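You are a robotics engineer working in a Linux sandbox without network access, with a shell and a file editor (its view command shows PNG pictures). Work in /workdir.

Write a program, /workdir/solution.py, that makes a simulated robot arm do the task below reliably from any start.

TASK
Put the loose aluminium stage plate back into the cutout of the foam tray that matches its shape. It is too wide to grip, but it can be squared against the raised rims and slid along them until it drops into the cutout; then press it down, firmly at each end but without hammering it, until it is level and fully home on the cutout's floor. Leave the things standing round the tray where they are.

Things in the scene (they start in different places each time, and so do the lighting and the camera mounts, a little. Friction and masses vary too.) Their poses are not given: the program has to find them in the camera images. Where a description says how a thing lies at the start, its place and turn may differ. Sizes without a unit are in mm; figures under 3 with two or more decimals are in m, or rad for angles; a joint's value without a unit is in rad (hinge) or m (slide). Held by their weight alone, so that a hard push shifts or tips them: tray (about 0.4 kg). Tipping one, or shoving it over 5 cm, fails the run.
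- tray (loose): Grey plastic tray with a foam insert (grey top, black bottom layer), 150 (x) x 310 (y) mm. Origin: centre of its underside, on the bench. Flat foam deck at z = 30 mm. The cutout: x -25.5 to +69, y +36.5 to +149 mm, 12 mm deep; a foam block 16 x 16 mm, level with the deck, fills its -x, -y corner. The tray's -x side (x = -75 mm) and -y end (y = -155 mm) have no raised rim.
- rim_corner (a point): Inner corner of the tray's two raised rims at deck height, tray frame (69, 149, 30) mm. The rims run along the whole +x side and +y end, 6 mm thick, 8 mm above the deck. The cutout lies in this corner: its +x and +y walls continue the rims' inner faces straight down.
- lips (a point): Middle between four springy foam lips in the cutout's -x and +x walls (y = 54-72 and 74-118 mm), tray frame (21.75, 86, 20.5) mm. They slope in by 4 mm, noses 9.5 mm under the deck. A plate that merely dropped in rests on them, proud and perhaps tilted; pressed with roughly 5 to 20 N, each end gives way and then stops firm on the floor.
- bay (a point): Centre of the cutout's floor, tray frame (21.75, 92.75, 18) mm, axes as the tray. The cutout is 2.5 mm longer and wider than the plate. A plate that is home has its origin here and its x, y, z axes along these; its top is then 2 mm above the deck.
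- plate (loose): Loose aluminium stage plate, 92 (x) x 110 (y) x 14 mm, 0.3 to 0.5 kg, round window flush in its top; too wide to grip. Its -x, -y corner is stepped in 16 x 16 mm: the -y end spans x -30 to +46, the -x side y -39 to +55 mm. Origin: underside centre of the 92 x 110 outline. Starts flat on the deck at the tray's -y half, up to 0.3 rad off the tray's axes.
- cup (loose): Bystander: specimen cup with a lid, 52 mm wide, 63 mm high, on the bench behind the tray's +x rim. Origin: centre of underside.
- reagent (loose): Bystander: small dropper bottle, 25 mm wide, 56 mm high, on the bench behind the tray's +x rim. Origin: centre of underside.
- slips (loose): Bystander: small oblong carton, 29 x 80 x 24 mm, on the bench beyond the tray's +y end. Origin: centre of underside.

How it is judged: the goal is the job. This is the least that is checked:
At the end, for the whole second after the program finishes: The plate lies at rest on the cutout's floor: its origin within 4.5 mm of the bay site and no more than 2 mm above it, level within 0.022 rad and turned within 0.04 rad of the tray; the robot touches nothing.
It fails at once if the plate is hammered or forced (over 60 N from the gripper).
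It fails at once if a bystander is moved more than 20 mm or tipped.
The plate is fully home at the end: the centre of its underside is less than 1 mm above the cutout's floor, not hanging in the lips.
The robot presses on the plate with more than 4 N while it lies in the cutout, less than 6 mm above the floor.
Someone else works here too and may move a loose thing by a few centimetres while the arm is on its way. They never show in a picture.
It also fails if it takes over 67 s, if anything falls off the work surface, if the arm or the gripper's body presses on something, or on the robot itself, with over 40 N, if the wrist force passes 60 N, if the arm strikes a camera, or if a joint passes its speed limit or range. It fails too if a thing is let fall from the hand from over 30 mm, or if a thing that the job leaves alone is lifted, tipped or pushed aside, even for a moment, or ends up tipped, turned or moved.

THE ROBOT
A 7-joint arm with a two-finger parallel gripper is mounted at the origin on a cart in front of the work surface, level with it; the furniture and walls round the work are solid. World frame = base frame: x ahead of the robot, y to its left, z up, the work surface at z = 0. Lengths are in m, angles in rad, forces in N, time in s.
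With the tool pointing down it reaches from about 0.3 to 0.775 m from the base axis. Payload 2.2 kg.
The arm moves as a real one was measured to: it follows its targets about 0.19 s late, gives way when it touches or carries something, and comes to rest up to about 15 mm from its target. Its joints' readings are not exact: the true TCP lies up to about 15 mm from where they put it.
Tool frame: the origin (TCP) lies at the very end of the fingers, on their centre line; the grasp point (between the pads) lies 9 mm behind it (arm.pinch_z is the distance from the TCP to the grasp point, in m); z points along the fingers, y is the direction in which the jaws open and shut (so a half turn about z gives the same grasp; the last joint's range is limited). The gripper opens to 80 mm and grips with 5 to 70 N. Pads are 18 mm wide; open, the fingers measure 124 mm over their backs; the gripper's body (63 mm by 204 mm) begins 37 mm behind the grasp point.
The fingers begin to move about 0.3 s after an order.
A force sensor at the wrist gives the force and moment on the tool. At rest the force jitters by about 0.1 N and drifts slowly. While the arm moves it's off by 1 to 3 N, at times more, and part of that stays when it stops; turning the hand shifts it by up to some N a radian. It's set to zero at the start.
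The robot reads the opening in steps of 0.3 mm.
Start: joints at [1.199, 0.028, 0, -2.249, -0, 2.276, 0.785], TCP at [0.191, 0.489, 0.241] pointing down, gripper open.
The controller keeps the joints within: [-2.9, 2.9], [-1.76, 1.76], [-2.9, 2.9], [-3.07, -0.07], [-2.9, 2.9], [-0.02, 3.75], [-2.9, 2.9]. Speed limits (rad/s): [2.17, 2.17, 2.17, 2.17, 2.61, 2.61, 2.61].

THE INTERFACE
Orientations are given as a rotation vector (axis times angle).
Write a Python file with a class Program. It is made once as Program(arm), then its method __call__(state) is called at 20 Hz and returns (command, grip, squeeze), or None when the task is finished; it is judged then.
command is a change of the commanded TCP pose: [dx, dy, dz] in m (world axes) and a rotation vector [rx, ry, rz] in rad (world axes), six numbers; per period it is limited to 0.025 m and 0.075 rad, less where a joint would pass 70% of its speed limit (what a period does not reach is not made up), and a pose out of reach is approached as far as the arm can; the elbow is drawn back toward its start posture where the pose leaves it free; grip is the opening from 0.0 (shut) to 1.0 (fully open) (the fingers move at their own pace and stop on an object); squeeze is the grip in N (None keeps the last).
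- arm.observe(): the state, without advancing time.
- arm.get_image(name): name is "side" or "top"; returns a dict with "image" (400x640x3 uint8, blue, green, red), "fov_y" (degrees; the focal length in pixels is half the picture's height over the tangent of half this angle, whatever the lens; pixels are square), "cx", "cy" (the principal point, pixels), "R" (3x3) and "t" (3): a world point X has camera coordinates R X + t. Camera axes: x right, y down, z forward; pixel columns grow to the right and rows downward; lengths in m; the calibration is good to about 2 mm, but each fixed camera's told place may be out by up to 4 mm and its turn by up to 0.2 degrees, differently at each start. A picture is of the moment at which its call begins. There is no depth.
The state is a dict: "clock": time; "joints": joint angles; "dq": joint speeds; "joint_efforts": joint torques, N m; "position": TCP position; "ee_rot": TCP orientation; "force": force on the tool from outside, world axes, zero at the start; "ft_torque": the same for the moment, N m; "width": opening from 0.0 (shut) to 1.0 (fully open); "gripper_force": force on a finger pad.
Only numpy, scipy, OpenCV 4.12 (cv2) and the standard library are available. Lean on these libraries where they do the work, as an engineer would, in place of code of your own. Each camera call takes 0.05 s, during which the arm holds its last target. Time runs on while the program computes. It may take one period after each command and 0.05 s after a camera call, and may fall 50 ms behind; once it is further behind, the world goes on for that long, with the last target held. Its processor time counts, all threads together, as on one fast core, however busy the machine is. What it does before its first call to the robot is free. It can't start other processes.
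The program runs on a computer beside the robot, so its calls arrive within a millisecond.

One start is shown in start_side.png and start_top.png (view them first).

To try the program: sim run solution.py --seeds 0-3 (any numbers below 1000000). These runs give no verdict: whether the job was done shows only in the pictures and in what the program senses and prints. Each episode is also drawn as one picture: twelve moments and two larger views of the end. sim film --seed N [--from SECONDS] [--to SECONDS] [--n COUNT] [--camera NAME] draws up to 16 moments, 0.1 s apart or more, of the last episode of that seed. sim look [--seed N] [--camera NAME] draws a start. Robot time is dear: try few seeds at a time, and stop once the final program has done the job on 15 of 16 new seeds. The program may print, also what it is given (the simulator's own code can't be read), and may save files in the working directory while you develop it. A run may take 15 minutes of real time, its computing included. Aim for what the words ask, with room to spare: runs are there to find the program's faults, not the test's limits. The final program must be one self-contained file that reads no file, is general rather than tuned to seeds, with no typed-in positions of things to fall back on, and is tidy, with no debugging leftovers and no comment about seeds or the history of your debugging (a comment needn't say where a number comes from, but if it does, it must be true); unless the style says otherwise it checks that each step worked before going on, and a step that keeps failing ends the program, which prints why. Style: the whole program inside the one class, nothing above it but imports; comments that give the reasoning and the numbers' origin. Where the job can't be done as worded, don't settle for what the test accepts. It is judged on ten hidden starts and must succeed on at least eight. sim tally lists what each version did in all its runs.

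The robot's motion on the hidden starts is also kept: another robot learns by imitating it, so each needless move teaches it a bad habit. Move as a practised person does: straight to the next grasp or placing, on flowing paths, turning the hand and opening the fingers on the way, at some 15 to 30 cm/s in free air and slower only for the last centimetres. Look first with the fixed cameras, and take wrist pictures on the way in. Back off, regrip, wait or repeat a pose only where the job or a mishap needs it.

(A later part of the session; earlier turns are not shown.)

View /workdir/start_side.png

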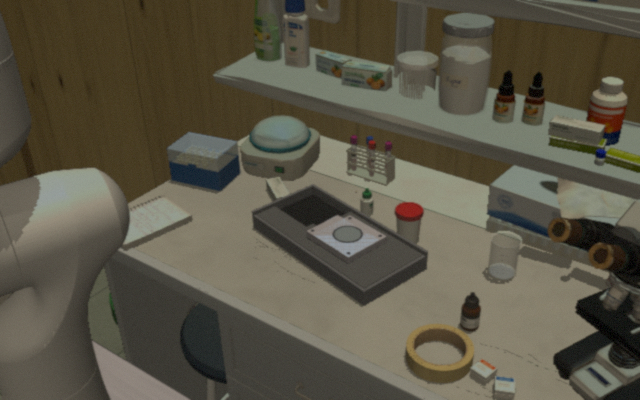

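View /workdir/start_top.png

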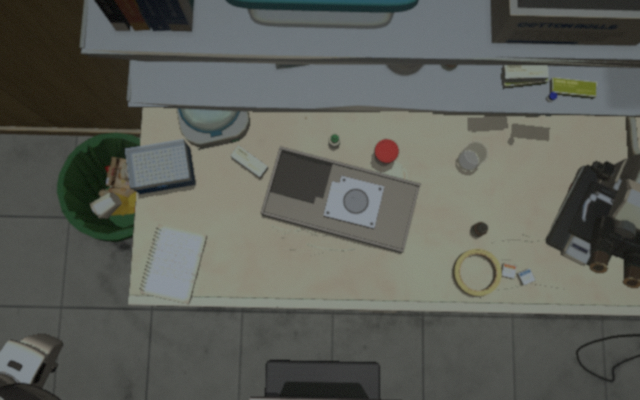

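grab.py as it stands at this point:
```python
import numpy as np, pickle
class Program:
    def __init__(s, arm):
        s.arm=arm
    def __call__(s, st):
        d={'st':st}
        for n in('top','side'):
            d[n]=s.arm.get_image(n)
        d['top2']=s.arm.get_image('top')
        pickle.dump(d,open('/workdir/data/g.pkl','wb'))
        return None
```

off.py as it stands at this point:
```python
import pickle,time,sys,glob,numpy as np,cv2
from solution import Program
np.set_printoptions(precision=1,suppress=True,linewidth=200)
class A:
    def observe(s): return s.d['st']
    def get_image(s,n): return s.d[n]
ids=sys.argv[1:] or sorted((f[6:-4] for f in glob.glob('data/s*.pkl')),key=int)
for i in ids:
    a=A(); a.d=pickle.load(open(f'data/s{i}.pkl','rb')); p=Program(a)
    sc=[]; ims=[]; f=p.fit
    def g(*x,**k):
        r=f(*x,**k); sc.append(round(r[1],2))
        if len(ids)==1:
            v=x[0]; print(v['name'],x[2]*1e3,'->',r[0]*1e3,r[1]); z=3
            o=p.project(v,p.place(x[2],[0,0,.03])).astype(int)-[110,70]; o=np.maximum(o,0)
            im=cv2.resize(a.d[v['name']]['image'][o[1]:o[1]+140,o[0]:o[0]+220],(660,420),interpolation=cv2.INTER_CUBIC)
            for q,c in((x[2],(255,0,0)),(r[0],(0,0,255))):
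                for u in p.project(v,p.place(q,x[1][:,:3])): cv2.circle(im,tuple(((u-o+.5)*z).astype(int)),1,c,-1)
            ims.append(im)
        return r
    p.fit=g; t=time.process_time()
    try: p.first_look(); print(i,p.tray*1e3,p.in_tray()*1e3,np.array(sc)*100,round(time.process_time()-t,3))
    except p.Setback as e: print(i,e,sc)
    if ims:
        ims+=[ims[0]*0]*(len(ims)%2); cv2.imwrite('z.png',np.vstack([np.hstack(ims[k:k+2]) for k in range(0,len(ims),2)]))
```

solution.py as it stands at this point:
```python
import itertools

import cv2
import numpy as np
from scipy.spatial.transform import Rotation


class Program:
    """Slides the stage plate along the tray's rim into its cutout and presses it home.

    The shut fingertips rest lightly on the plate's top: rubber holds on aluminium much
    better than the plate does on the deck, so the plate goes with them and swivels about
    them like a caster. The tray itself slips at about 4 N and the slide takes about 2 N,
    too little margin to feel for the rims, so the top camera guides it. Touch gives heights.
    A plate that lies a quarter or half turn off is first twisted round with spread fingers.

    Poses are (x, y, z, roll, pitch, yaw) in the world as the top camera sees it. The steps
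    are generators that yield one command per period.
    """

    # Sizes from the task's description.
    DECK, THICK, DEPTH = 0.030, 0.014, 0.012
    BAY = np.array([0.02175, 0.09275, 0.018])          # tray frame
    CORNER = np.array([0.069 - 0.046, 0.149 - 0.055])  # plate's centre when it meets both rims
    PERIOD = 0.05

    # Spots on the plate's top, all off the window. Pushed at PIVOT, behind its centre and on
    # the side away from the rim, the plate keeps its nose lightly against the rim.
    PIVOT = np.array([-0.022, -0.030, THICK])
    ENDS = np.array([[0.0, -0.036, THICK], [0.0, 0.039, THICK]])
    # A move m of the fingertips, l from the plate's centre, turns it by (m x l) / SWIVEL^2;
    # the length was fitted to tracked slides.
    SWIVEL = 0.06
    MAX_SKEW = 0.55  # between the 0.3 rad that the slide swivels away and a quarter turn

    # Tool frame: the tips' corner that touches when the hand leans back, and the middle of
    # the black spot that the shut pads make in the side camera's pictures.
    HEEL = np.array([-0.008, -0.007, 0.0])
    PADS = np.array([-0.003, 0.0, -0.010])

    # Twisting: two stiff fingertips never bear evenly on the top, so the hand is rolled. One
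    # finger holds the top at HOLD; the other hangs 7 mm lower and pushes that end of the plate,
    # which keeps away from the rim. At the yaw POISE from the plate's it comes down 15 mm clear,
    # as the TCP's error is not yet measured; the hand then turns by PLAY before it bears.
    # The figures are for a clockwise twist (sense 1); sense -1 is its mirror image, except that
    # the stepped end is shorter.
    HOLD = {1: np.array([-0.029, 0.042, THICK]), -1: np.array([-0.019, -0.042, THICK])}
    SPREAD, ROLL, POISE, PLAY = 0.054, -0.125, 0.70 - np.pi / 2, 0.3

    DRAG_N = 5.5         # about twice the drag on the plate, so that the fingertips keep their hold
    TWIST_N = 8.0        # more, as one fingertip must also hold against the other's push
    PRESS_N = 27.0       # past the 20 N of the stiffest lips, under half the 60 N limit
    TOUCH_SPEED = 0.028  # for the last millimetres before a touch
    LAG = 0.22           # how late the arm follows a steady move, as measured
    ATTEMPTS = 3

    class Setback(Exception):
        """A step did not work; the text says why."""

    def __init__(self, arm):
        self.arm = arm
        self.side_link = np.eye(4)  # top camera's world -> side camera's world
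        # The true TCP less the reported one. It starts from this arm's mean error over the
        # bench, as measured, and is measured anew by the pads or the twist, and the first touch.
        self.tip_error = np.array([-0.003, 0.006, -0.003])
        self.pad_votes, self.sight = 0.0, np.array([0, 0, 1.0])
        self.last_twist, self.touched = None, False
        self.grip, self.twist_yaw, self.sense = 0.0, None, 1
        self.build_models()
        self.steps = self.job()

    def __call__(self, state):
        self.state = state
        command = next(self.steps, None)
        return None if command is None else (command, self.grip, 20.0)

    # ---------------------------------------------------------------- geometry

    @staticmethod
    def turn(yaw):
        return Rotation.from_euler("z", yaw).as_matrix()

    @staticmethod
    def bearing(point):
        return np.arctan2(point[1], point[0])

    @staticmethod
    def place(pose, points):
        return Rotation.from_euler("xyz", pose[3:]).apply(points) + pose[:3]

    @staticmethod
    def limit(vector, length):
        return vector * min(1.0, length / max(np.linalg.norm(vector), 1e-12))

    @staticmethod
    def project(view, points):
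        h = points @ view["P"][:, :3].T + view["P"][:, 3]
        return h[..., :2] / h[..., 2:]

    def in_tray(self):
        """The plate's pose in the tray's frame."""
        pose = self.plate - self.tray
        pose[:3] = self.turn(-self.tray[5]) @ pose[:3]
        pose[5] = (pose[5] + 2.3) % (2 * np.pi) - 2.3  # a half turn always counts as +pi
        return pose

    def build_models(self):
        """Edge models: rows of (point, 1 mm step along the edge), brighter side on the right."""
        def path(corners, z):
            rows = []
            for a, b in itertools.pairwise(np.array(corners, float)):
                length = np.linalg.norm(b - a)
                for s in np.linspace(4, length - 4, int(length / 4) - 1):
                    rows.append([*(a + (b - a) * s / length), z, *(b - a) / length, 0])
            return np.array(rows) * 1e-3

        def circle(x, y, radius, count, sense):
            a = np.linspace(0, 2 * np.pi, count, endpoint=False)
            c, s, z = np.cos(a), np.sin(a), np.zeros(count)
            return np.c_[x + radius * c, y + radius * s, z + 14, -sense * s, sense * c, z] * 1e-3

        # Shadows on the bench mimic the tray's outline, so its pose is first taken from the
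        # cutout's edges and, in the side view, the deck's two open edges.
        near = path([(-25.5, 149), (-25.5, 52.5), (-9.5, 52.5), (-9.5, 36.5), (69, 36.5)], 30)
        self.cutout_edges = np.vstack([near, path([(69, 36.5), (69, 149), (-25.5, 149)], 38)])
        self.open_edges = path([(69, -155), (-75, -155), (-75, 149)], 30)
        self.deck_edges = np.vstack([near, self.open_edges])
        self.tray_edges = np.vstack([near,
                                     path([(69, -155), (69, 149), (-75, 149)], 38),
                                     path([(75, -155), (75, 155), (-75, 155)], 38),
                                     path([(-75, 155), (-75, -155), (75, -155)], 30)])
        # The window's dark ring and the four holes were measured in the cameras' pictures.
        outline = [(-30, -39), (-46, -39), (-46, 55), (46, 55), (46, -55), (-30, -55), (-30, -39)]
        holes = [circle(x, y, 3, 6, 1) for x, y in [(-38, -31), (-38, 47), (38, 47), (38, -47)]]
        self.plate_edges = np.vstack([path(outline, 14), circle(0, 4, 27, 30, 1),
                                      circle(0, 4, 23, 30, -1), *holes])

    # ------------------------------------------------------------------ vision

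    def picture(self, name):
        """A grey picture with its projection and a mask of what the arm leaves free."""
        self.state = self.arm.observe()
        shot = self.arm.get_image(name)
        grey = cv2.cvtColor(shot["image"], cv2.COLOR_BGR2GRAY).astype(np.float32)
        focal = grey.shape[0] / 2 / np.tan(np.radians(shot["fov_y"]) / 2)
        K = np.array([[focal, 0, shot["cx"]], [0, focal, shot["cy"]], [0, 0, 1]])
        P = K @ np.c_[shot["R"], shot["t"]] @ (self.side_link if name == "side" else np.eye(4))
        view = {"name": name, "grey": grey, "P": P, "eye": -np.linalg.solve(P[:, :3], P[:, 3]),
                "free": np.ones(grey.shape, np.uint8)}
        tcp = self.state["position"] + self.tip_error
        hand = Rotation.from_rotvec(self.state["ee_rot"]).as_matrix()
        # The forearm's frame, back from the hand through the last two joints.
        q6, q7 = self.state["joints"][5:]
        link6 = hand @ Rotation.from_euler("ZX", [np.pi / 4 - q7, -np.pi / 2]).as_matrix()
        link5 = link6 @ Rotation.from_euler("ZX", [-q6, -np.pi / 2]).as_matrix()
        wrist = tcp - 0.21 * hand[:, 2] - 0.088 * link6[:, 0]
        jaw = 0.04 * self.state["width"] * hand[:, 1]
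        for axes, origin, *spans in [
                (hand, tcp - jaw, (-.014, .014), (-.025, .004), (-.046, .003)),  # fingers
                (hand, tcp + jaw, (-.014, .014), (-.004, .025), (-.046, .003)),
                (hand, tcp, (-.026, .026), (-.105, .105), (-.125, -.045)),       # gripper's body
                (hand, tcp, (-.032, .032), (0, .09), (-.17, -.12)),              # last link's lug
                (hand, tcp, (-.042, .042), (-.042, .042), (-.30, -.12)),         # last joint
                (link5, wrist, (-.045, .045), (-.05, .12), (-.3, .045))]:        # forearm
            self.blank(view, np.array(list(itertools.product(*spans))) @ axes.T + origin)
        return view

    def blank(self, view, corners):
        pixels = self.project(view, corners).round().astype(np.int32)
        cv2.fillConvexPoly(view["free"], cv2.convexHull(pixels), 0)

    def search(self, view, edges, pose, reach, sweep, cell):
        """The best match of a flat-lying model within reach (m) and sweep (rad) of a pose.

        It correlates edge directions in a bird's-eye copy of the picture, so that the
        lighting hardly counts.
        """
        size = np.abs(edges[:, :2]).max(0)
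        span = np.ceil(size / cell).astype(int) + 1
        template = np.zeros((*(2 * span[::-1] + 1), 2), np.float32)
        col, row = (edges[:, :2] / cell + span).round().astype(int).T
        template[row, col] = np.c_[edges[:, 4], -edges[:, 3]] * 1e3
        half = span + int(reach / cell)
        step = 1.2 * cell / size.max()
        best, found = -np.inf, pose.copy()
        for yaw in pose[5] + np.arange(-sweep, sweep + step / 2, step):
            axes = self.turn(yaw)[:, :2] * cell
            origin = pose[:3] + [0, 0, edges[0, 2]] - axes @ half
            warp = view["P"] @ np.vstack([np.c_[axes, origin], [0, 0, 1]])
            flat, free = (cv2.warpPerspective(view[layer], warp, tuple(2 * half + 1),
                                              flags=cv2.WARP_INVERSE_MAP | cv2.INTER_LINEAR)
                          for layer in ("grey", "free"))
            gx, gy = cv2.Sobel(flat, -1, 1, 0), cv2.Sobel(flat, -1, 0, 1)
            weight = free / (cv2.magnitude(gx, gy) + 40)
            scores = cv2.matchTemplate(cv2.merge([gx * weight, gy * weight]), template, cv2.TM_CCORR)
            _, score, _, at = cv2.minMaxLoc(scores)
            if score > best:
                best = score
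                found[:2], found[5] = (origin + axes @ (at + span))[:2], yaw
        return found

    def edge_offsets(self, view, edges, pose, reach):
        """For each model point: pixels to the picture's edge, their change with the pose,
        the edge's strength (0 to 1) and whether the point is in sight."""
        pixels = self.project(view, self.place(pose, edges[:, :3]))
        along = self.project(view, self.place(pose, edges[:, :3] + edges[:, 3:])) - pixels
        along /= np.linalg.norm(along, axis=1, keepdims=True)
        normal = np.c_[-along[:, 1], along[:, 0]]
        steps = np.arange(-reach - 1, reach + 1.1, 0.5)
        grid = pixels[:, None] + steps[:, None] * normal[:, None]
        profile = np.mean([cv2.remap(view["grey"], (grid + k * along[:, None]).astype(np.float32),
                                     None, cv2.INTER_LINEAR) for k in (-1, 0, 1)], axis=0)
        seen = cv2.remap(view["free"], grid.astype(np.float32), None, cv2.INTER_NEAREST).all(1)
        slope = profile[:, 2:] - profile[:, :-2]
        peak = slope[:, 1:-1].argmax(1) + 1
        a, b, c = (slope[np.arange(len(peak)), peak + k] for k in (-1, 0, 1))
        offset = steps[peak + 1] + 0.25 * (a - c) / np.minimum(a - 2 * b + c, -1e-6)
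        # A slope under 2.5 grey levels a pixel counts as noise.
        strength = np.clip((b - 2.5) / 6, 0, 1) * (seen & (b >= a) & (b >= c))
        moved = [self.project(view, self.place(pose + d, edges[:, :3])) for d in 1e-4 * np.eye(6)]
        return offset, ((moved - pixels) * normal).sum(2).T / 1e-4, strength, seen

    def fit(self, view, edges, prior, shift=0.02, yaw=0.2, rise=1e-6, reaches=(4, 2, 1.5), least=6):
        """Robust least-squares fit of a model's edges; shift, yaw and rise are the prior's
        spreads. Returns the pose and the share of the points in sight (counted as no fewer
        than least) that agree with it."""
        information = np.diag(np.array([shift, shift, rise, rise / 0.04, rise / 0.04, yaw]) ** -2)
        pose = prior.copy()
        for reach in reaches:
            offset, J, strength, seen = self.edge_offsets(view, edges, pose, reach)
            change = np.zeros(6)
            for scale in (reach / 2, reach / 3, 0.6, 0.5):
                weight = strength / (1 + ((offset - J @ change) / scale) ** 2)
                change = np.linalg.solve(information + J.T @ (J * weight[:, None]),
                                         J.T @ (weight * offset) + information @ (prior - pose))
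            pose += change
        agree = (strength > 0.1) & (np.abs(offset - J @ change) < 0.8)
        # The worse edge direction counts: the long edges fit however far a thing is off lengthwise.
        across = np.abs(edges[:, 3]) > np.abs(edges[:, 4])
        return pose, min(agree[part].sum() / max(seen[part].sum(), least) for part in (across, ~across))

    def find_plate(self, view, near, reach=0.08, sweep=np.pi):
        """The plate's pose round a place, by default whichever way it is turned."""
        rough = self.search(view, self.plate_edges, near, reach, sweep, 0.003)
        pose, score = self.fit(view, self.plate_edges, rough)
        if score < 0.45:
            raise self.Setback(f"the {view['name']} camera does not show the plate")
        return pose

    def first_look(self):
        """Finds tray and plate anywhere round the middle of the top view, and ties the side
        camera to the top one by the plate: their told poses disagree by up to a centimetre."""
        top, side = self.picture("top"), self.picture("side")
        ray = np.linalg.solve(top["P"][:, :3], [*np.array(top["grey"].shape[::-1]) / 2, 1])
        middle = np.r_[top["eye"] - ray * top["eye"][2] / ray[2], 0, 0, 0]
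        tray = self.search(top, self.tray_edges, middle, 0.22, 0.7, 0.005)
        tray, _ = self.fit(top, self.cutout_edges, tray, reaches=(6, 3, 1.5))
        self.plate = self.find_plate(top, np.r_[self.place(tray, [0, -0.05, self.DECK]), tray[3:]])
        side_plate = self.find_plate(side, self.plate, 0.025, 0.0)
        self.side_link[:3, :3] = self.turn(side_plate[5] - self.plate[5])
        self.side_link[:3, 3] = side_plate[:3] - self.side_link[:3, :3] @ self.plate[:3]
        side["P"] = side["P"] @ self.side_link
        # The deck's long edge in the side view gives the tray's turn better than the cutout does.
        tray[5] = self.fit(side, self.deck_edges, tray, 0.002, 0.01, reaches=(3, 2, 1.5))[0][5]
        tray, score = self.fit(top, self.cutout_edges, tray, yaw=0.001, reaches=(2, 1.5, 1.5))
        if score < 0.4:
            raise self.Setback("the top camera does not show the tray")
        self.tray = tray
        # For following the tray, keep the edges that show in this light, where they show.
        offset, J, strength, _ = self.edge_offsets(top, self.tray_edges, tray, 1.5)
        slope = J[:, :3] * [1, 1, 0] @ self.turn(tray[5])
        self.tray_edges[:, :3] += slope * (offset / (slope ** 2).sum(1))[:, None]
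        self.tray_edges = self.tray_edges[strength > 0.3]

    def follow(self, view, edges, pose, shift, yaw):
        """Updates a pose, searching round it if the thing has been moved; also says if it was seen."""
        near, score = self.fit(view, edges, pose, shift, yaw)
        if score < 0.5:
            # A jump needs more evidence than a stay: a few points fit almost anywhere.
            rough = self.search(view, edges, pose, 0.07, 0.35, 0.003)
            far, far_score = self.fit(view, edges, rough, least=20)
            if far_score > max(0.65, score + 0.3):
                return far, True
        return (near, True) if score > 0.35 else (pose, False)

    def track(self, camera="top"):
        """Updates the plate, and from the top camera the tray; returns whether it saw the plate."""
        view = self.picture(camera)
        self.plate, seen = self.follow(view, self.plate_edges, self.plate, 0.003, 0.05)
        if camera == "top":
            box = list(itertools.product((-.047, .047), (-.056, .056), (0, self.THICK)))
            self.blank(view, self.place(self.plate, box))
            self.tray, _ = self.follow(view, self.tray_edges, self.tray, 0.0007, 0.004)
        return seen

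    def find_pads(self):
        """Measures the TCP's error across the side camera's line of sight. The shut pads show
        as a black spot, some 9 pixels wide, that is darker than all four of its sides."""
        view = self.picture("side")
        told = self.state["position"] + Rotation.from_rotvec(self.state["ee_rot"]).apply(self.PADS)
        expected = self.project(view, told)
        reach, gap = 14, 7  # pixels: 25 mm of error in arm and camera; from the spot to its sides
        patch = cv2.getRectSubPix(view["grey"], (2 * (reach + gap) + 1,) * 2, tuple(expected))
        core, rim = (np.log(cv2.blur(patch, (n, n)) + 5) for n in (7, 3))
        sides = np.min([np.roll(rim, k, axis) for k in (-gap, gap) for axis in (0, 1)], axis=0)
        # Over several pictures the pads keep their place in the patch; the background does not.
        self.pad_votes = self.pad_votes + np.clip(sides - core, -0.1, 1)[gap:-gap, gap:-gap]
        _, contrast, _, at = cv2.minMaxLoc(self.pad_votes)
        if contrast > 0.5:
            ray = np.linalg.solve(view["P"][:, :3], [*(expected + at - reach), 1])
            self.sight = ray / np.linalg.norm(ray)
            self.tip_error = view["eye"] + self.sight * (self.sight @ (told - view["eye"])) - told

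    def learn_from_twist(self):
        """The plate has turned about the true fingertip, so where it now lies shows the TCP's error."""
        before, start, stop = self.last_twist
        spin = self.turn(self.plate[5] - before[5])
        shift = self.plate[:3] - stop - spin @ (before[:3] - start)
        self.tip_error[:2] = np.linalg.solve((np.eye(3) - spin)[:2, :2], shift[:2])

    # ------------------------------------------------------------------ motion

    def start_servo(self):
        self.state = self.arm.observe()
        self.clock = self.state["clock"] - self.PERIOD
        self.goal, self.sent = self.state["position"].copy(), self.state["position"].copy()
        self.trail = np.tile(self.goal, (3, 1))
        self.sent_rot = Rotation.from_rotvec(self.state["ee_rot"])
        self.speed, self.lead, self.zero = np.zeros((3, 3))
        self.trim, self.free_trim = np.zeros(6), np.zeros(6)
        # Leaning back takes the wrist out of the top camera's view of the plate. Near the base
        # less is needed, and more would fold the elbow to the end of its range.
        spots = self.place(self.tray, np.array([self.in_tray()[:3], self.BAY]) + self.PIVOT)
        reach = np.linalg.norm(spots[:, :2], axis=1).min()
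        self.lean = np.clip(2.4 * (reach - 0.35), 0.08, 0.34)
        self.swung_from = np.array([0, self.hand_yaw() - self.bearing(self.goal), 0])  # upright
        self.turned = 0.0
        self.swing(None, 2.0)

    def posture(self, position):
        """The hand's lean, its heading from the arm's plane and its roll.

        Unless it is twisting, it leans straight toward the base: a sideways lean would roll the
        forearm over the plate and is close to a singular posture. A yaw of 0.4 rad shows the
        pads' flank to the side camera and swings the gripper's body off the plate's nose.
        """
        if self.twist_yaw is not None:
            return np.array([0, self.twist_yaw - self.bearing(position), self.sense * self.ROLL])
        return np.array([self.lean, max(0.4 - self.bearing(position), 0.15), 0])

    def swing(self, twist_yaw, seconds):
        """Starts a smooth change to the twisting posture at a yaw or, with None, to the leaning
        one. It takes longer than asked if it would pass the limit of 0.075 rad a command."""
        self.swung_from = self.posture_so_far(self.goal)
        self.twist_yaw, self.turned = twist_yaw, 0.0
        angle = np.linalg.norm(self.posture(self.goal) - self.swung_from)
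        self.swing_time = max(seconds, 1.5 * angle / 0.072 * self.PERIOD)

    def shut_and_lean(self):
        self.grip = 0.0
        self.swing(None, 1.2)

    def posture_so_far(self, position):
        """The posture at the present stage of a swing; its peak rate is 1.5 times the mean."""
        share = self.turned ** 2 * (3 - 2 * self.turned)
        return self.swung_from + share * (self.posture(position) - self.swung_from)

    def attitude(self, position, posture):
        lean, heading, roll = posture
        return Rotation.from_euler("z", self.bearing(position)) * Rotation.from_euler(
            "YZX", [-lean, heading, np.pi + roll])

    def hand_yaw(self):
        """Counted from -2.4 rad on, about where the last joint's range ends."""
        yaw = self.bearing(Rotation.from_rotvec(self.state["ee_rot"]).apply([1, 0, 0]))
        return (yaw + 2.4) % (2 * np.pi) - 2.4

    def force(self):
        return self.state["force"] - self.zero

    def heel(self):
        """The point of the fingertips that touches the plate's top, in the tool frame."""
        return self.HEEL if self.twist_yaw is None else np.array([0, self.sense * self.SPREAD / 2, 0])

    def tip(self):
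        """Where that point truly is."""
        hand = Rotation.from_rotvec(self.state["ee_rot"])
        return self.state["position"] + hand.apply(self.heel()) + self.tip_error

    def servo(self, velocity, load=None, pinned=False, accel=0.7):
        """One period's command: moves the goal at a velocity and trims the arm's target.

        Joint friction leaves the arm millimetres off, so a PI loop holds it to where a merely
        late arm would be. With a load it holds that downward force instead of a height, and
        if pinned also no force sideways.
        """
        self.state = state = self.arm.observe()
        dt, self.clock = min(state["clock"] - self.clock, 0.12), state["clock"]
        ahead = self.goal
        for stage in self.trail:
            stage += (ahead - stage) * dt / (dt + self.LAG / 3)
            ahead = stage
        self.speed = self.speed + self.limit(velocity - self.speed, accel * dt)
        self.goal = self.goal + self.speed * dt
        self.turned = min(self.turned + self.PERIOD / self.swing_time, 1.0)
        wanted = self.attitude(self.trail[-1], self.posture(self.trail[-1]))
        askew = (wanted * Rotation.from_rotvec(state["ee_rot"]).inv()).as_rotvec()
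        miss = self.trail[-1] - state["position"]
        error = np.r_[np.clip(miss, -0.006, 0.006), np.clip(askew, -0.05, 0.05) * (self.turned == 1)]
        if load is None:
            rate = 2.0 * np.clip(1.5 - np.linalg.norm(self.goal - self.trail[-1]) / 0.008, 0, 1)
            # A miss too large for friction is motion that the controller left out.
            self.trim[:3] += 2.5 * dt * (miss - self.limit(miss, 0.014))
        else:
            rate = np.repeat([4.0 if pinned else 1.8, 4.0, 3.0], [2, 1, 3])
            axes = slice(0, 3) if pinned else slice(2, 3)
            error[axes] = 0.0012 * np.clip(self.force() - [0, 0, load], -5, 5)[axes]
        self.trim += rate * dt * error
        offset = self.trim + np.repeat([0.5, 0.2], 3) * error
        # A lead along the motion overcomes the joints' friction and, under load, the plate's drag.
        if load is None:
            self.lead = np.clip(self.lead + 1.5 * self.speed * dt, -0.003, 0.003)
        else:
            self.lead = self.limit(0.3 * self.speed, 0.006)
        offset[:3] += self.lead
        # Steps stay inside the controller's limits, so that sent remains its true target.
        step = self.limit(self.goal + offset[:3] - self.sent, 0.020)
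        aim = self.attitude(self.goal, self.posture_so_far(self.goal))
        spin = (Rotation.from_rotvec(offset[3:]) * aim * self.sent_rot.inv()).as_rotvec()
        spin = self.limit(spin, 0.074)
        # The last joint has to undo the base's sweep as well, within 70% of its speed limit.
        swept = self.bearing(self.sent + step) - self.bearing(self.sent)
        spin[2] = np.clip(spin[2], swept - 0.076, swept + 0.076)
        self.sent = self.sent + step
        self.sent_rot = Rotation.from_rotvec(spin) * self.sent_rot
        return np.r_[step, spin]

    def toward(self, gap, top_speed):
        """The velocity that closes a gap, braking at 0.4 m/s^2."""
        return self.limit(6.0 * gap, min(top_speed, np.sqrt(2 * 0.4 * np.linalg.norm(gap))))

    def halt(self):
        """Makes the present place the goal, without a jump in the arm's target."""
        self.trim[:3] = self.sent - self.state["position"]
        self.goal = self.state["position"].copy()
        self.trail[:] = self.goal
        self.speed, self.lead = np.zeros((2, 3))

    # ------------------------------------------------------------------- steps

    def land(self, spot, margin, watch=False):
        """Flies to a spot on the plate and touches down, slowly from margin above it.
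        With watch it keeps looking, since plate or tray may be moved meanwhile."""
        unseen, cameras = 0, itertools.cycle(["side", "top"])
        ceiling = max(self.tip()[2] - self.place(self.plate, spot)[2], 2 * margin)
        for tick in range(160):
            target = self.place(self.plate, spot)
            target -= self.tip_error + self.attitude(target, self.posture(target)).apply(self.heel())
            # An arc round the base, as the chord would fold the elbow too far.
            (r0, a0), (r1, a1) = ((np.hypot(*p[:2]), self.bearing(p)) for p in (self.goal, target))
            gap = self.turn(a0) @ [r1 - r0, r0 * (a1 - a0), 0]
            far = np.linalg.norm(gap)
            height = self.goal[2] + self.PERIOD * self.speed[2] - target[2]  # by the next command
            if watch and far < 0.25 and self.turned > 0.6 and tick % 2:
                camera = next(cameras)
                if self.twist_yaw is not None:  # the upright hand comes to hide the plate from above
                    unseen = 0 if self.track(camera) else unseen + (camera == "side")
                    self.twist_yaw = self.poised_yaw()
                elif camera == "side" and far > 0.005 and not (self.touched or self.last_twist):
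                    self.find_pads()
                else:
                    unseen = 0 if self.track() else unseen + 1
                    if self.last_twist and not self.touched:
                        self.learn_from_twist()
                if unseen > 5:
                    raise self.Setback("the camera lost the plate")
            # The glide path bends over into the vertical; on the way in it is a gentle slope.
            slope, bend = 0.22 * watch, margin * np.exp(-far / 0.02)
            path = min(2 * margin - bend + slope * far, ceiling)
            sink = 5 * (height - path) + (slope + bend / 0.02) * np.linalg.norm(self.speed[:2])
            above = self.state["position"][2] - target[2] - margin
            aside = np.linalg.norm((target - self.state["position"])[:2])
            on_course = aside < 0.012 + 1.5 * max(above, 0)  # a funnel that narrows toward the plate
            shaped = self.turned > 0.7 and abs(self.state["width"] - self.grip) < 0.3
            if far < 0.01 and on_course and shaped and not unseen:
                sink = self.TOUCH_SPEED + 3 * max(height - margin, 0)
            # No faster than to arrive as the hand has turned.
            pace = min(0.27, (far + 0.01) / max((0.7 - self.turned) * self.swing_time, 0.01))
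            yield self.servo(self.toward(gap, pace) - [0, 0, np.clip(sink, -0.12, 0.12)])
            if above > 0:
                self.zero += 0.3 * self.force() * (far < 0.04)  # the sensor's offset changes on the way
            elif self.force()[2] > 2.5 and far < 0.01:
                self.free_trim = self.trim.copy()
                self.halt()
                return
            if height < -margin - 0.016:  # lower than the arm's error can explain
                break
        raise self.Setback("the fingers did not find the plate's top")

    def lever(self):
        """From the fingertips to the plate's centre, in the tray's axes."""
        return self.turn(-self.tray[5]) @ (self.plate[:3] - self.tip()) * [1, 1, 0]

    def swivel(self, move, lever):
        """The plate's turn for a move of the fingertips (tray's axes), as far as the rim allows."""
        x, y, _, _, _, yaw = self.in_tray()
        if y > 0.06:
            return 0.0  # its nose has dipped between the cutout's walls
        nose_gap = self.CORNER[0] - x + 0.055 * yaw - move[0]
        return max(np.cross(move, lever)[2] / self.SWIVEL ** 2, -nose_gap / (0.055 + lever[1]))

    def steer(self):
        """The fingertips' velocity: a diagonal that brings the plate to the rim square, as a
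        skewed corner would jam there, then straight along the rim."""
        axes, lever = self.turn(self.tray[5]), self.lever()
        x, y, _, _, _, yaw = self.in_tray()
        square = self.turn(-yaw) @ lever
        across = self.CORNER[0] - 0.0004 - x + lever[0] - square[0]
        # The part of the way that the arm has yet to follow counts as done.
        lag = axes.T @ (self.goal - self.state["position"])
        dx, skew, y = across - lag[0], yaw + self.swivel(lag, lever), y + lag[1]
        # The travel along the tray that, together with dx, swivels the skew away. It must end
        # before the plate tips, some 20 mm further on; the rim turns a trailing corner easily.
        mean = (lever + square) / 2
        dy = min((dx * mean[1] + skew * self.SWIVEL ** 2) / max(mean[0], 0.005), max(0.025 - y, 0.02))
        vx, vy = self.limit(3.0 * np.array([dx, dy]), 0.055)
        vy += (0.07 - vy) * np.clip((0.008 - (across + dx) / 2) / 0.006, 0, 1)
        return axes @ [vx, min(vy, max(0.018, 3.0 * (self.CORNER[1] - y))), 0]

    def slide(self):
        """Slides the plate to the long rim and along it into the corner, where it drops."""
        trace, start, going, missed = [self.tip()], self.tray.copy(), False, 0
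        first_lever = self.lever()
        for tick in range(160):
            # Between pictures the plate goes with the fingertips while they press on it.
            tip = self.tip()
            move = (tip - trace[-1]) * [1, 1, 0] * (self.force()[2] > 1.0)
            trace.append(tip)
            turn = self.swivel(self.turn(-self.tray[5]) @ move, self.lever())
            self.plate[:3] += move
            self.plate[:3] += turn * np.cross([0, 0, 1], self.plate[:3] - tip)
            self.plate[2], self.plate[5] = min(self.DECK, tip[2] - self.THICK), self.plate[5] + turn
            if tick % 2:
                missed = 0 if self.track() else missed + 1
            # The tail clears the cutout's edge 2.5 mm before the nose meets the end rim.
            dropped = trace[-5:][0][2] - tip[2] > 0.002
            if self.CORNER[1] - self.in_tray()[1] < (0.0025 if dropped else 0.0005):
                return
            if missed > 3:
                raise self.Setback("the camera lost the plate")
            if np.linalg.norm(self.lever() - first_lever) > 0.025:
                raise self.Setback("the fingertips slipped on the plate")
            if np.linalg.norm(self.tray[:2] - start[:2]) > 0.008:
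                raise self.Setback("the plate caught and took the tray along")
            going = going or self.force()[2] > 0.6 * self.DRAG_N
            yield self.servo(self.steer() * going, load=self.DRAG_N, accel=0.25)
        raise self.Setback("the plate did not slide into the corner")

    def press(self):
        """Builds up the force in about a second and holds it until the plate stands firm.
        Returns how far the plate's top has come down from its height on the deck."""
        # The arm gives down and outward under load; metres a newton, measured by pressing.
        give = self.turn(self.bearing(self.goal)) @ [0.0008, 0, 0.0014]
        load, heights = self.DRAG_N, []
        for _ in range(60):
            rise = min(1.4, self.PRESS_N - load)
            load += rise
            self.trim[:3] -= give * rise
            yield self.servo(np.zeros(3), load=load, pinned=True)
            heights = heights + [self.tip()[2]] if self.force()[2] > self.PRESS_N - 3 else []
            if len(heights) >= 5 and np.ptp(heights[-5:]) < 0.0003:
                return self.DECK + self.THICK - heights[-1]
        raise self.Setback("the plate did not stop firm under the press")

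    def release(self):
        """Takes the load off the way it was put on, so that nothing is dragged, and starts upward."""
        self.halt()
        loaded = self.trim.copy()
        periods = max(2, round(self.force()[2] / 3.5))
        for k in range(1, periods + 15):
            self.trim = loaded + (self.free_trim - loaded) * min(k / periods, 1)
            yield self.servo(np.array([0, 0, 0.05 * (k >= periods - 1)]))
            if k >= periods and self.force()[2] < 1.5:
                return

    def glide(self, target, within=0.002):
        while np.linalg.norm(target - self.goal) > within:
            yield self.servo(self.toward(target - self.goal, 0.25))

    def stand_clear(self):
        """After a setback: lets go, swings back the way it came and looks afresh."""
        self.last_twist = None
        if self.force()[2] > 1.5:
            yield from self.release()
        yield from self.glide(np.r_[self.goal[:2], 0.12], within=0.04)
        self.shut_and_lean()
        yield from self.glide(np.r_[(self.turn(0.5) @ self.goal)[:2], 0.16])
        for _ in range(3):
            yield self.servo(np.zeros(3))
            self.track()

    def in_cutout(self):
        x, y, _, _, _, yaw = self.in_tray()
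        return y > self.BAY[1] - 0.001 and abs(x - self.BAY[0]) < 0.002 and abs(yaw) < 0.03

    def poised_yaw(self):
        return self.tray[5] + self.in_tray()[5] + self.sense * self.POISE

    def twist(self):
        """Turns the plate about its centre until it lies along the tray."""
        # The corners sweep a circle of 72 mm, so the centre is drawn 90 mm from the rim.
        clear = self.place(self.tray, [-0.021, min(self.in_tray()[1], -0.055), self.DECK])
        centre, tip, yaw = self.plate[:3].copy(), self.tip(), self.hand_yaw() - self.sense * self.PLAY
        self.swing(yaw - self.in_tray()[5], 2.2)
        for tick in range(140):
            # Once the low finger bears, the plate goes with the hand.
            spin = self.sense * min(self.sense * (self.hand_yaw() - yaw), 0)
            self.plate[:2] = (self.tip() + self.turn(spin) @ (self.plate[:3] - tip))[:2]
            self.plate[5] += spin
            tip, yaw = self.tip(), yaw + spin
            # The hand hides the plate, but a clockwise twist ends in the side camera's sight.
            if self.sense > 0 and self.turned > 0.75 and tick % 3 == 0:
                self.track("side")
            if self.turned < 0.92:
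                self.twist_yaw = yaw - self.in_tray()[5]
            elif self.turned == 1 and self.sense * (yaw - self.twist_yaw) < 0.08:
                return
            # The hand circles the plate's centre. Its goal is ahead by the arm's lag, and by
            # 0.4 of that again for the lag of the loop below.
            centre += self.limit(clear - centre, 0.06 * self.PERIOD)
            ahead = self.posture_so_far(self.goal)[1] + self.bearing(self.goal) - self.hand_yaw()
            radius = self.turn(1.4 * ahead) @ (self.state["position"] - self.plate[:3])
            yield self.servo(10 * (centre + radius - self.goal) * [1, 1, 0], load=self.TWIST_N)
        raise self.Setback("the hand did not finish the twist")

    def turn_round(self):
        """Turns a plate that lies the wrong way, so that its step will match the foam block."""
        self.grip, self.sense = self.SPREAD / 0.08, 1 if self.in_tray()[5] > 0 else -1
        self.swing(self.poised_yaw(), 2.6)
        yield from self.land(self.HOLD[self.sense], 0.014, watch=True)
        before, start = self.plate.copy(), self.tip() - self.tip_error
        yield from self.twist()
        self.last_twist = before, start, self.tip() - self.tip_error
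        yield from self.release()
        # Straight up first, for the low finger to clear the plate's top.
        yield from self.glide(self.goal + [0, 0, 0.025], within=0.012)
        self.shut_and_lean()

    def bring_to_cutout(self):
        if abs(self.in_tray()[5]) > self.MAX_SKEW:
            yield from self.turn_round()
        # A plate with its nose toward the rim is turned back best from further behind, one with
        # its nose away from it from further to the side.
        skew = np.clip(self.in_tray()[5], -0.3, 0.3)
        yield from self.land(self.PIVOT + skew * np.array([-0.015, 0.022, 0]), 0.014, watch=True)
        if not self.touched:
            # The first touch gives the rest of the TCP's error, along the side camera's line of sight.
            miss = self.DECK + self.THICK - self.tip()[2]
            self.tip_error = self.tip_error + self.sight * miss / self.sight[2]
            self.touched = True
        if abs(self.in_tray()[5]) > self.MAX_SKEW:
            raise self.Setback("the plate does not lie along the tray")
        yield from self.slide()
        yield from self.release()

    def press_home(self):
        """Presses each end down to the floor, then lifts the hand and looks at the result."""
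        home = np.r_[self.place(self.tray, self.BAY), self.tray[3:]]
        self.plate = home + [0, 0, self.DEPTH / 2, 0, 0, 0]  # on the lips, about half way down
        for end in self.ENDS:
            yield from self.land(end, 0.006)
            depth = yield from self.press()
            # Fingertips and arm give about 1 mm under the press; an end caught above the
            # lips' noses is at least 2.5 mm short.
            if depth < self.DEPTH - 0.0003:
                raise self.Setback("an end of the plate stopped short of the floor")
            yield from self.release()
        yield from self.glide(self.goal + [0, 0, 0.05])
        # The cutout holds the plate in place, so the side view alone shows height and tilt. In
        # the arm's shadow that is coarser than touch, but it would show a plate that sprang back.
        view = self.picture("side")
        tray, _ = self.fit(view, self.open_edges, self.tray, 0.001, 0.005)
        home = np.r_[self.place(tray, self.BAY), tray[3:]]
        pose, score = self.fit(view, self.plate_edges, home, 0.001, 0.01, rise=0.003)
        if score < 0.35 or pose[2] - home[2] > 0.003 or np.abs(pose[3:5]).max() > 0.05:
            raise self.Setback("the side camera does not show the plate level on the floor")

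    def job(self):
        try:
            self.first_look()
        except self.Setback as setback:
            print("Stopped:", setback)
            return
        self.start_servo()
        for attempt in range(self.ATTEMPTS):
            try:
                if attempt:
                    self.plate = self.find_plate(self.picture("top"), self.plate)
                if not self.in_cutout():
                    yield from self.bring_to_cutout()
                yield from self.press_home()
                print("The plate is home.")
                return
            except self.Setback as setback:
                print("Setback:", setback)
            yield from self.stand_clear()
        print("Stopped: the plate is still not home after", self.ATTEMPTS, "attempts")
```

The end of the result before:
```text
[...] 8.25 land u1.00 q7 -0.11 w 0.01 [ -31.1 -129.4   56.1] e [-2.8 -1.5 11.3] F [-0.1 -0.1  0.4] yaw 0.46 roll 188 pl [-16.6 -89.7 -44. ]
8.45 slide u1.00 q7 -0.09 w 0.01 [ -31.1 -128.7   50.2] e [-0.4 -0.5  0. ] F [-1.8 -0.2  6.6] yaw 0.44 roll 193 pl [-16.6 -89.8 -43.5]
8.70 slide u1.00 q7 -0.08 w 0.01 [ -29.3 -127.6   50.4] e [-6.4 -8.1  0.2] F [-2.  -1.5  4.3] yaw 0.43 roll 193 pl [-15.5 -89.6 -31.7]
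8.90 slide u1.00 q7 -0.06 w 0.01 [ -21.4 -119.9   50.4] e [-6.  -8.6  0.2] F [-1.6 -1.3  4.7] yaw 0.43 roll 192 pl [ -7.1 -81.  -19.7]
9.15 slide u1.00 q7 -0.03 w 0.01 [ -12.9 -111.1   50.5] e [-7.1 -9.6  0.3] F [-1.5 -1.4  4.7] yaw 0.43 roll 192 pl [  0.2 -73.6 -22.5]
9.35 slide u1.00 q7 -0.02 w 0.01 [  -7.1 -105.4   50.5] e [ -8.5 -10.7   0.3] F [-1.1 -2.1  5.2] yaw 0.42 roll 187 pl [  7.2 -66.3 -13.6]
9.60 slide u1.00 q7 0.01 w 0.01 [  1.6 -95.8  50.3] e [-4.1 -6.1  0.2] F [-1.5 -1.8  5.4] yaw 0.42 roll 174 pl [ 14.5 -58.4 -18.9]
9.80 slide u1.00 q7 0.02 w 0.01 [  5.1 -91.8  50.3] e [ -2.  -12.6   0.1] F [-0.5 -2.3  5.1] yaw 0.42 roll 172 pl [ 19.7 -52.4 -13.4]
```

```bash
cd /workdir && for s in 407 467; do sim run grab.py --seeds $s >/dev/null; cp data/g.pkl data/s$s.pkl; done; python3 off.py 407 467; cp looks/407.png z.png
```

View /workdir/z.png

```text
407 [558.4 -36.6  -0.   -0.    0.   -2.3] [-19.  -72.7  30.    0.   -0.  199.8] [100. 100. 100.  97. 100.] 0.365
467 [488.7  26.2  -0.   -0.    0.  -55.4] [ -4.9 -57.7  30.    0.   -0.  -32.7] [ 87. 100.  97.  88.  85.] 0.346
```

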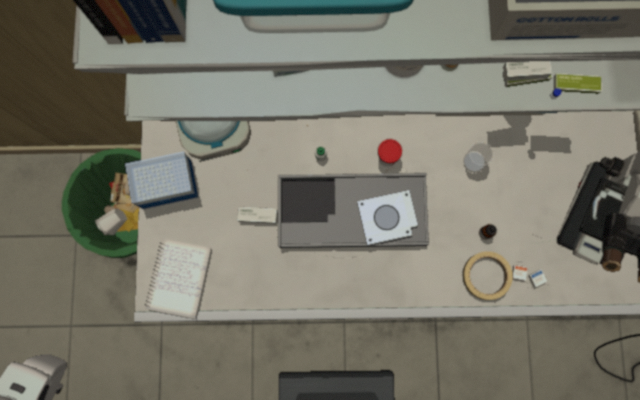

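```bash
cd /workdir && cat > marg.py <<'E'
import pickle,glob,numpy as np,cv2
from solution import Program
class A:
    def observe(s): return s.d['st']
    def get_image(s,n): return s.d[n]
a=A(); base=pickle.load(open('data/s100.pkl','rb'))
mm=cv2.minMaxLoc; maps=[]
def spy(x): maps.append(x.copy()); return mm(x)
cv2.minMaxLoc=spy
res={}
for f in sorted(glob.glob('data/s*.pkl'))+sorted(glob.glob('looks/*.png')+glob.glob('old/*.png')):
    if f.endswith('pkl'): a.d=pickle.load(open(f,'rb'))
    else: a.d=base; base['top']['image']=cv2.imread(f)
    p=Program(a); top=p.picture('top')
    ray=np.linalg.solve(top["P"][:,:3],[320,200,1]); mid=np.r_[top["eye"]-ray*top["eye"][2]/ray[2],0,0,0]
    n=len(p.cutout_edges); heavy=p.cutout_edges*[1,1,1,2,2,2]
    for name,e in(('tray',p.tray_edges),('cut',p.cutout_edges),('both',np.vstack([p.tray_edges,heavy]))):
        maps.clear(); t=p.search(top,e,mid,.22,.7,.005); M=np.array(maps); k,r,c=np.unravel_index(M.argmax(),M.shape); b=M.max()
        M[max(k-6,0):k+7,max(r-12,0):r+13,max(c-12,0):c+13]=0
        sc=p.fit(top,p.cutout_edges,t,reaches=(6,3,1.5))[1]
        res.setdefault((name,f[-3:]),[]).append((round(float(M.max()/b),2),round(float(sc),2),f[-9:-4]))
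for k,v in res.items(): print(k,'median',np.median([x[0] for x in v]),sorted(v)[-4:],'low',sorted(v,key=lambda x:x[1])[:4])
E
python3 marg.py
```

```text
('tray', 'pkl') median 0.56 [(0.69, 0.77, '/s223'), (0.7, 1.0, 'ta/s9'), (0.73, 1.0, '/s100'), (0.92, 1.0, '/s407')] low [(0.5, 0.57, '/s205'), (0.69, 0.77, '/s223'), (0.57, 0.77, '/s229'), (0.52, 0.77, '/s234')]
('cut', 'pkl') median 0.67 [(0.71, 0.58, '/s229'), (0.71, 0.79, 'a/s11'), (0.71, 1.0, 'a/s10'), (0.73, 0.85, '/s467')] low [(0.71, 0.55, '/s205'), (0.71, 0.58, '/s229'), (0.65, 0.75, '/s223'), (0.6, 0.77, '/s234')]
('both', 'pkl') median 0.53 [(0.65, 0.77, '/s223'), (0.68, 1.0, 'ta/s9'), (0.72, 1.0, '/s100'), (0.82, 1.0, '/s407')] low [(0.48, 0.57, '/s205'), (0.65, 0.77, '/s223'), (0.5, 0.77, '/s229'), (0.49, 0.77, '/s234')]
('tray', 'png') median 0.575 [(0.9, 1.0, 'd/224'), (0.91, 1.0, 's/469'), (0.93, 1.0, 'd/215'), (0.97, 0.16, 's/407')] low [(0.97, 0.16, 's/407'), (0.6, 0.47, 'd/229'), (0.56, 0.49, 's/467'), (0.51, 0.51, 's/450')]
('cut', 'png') median 0.66 [(0.73, 1.0, 's/427'), (0.74, 0.98, 's/453'), (0.74, 1.0, 's/450'), (0.75, 1.0, 'd/226')] low [(0.72, 0.49, 's/461'), (0.7, 0.49, 's/467'), (0.65, 0.53, 's/457'), (0.69, 0.53, 'd/223')]
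('both', 'png') median 0.55 [(0.77, 1.0, 'd/228'), (0.79, 1.0, 's/469'), (0.8, 1.0, 'd/215'), (0.85, 1.0, 's/407')] low [(0.54, 0.49, 's/467'), (0.49, 0.51, 's/450'), (0.5, 0.53, 's/461'), (0.66, 0.57, 'd/223')]
```

```bash
cd /workdir && python3 off.py > a.txt; sed -i 's/tray = self.search(top, self.tray_edges, middle/tray = self.search(top, self.cutout_edges, middle/; s/if score < 0.4:/if score < 0.3:/' solution.py; python3 off.py > b.txt; paste -d'\n' a.txt b.txt | cut -c1-150; grep -n -B1 -A3 "Shadows on the bench" solution.py
```

```text
0 [ 561.1  -68.4   -0.    -0.     0.  -242.7] [ -4.2 -44.1  30.    0.   -0.  136.6] [100. 100.  98.  93. 100.] 0.409
0 [ 561.1  -68.3   -0.    -0.     0.  -242.8] [ -4.2 -44.1  30.    0.   -0.  136.7] [100. 100.  98.  93. 100.] 0.387
1 [498.5 -25.4  -0.   -0.    0.  232.3] [-17.2 -63.   30.    0.   -0.  -47.2] [100. 100. 100.  98. 100.] 0.371
1 [498.5 -25.4  -0.   -0.    0.  232.4] [-17.2 -63.   30.    0.   -0.  -47.2] [100. 100. 100.  98. 100.] 0.358
2 [ 542.2  -86.9   -0.    -0.     0.  -207.4] [ -14.3  -65.4   30.     0.    -0.  -140.6] [100. 100. 100.  98. 100.] 0.367
2 [ 542.2  -86.9   -0.    -0.     0.  -207.2] [ -14.3  -65.4   30.     0.    -0.  -140.7] [100. 100. 100.  98. 100.] 0.333
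3 [476.2 -74.1  -0.   -0.    0.   42.3] [ -18.1  -65.8   30.     0.     0.  -203.9] [100. 100.  98. 100. 100.] 0.365
3 [476.2 -74.1  -0.   -0.    0.   42.4] [ -18.1  -65.8   30.     0.     0.  -204. ] [100. 100.  98. 100. 100.] 0.3
4 [ 560.8    2.    -0.    -0.     0.  -215.3] [  -7.5  -67.8   30.     0.     0.  -194.4] [100. 100.  99. 100. 100.] 0.361
4 [ 560.7    2.    -0.    -0.     0.  -215.3] [  -7.5  -67.8   30.     0.     0.  -194.5] [100. 100.  99. 100. 100.] 0.288
5 [ 488.   -11.1   -0.    -0.     0.  -110.2] [ -18.8  -67.4   30.     0.     0.  -271.9] [100. 100.  99.  82. 100.] 0.345
5 [ 488.   -11.1   -0.    -0.     0.  -110.2] [ -18.8  -67.4   30.     0.     0.  -271.8] [100. 100.  99.  82. 100.] 0.291
6 [472.9 -17.4  -0.   -0.    0.  -62.3] [  -0.2  -57.1   30.     0.     0.  -100. ] [100. 100. 100. 100. 100.] 0.367
6 [472.8 -17.4  -0.   -0.    0.  -62.3] [  -0.2  -57.1   30.     0.     0.  -100. ] [100. 100. 100. 100. 100.] 0.295
7 [ 556.6   32.5   -0.    -0.     0.  -137. ] [-14.  -46.   30.    0.    0.  195.6] [100. 100.  98.  91. 100.] 0.352
7 [ 556.6   32.5   -0.    -0.     0.  -137.1] [-14.  -46.   30.    0.    0.  195.7] [100. 100.  98.  91. 100.] 0.289
8 [ 507.8  -21.7   -0.    -0.     0.  -159.6] [-12.1 -67.4  30.    0.    0.  -29.7] [100. 100.  99. 100. 100.] 0.353
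8 [ 507.8  -21.7   -0.    -0.     0.  -159.6] [-12.1 -67.4  30.    0.    0.  -29.6] [100. 100.  99. 100. 100.] 0.287
9 [452.1 -49.1  -0.   -0.    0.  134.6] [ -5.3 -44.   30.    0.    0.  253.5] [100. 100. 100. 100. 100.] 0.348
9 [452.1 -49.1  -0.   -0.    0.  134.7] [ -5.4 -44.   30.    0.    0.  253.5] [100. 100.  99. 100. 100.] 0.285
10 [ 525.4  -79.8   -0.    -0.     0.  -177.2] [ -9.7 -78.5  30.    0.   -0.  205.4] [100. 100.  98. 100. 100.] 0.302
10 [ 525.4  -79.8   -0.    -0.     0.  -177.2] [ -9.7 -78.5  30.    0.   -0.  205.3] [100. 100.  98. 100. 100.] 0.367
11 [ 534.3   -4.8   -0.    -0.     0.  -237.1] [ -17.6  -43.4   30.     0.    -0.  -221.3] [ 79. 100. 100.  93.  85.] 0.304
11 [ 534.3   -4.8   -0.    -0.     0.  -237.2] [ -17.6  -43.4   30.     0.    -0.  -221.3] [ 79. 100. 100.  93.  85.] 0.333
100 [ 534.8  -38.5   -0.    -0.    -0.  -229.4] [   3.6  -74.4   30.    -0.    -0.  3108.4] [100. 100.  99. 100. 100.] 0.351
100 [ 534.8  -38.5   -0.    -0.    -0.  -229.4] [   3.6  -74.4   30.    -0.    -0.  3108.4] [100. 100.  99. 100. 100.] 0.367
203 [504.  -73.7  -0.   -0.    0.  -49.8] [-14.6 -41.1  30.    0.   -0.    1.4] [ 98. 100.  99.  76.  96.] 0.338
203 [504.  -73.7  -0.   -0.    0.  -49.8] [-14.6 -41.1  30.    0.   -0.    1.4] [ 98. 100.  99.  76.  96.] 0.363
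205 [ 560.6  -75.1   -0.    -0.     0.  -152.4] [ -12.9  -78.9   30.    -0.    -0.  -246.9] [ 57. 100.  78.  26.  66.] 0.357
205 [ 560.7  -75.1   -0.    -0.     0.  -152. ] [ -13.   -78.9   30.    -0.    -0.  -247.2] [ 55. 100.  78.  26.  64.] 0.391
211 [543.2 -69.6  -0.   -0.    0.   72.3] [-13.9 -39.7  30.    0.   -0.   37.2] [91. 99. 94. 80. 94.] 0.379
211 [543.2 -69.6  -0.   -0.    0.   72.3] [-13.9 -39.7  30.    0.   -0.   37.2] [92. 99. 94. 80. 92.] 0.378
223 [549.4 -79.3  -0.   -0.    0.  -95.7] [-15.6 -78.2  30.    0.   -0.    1.5] [ 77. 100.  98.  96.  79.] 0.377
223 [549.5 -79.3  -0.   -0.    0.  -95.6] [-15.6 -78.2  30.    0.   -0.    1.2] [ 75. 100.  98.  96.  81.] 0.43
229 [457.4 -17.   -0.   -0.    0.  -99.8] [ -7.7 -67.2  30.    0.   -0.  -88.8] [ 77. 100.  98. 100.  87.] 0.382
229 [457.4 -17.   -0.   -0.    0.  -99.7] [ -7.7 -67.2  30.    0.   -0.  -88.8] [ 58. 100.  98. 100.  85.] 0.362
234 [ 515.7  -82.4   -0.    -0.     0.  -104.5] [  -9.9  -50.6   30.     0.    -0.  -193.4] [ 77. 100.  92.  95.  74.] 0.356
234 [ 515.7  -82.4   -0.    -0.     0.  -104.6] [  -9.9  -50.6   30.     0.    -0.  -193.3] [ 77. 100.  92.  95.  74.] 0.348
407 [558.4 -36.6  -0.   -0.    0.   -2.3] [-19.  -72.7  30.    0.   -0.  199.8] [100. 100. 100.  97. 100.] 0.395
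407 [558.4 -36.6  -0.   -0.    0.   -2.5] [-19.  -72.7  30.    0.   -0.  199.8] [100. 100. 100.  97. 100.] 0.349
467 [488.7  26.2  -0.   -0.    0.  -55.4] [ -4.9 -57.7  30.    0.   -0.  -32.7] [ 87. 100.  97.  88.  85.] 0.398
467 [488.7  26.2  -0.   -0.    0.  -55.4] [ -4.9 -57.7  30.    0.   -0.  -32.7] [ 85. 100.  97.  89.  92.] 0.365
121-
122:        # Shadows on the bench mimic the tray's outline, so its pose is first taken from the
123-        # cutout's edges and, in the side view, the deck's two open edges.
124-        near = path([(-25.5, 149), (-25.5, 52.5), (-9.5, 52.5), (-9.5, 36.5), (69, 36.5)], 30)
125-        self.cutout_edges = np.vstack([near, path([(69, 36.5), (69, 149), (-25.5, 149)], 38)])
```

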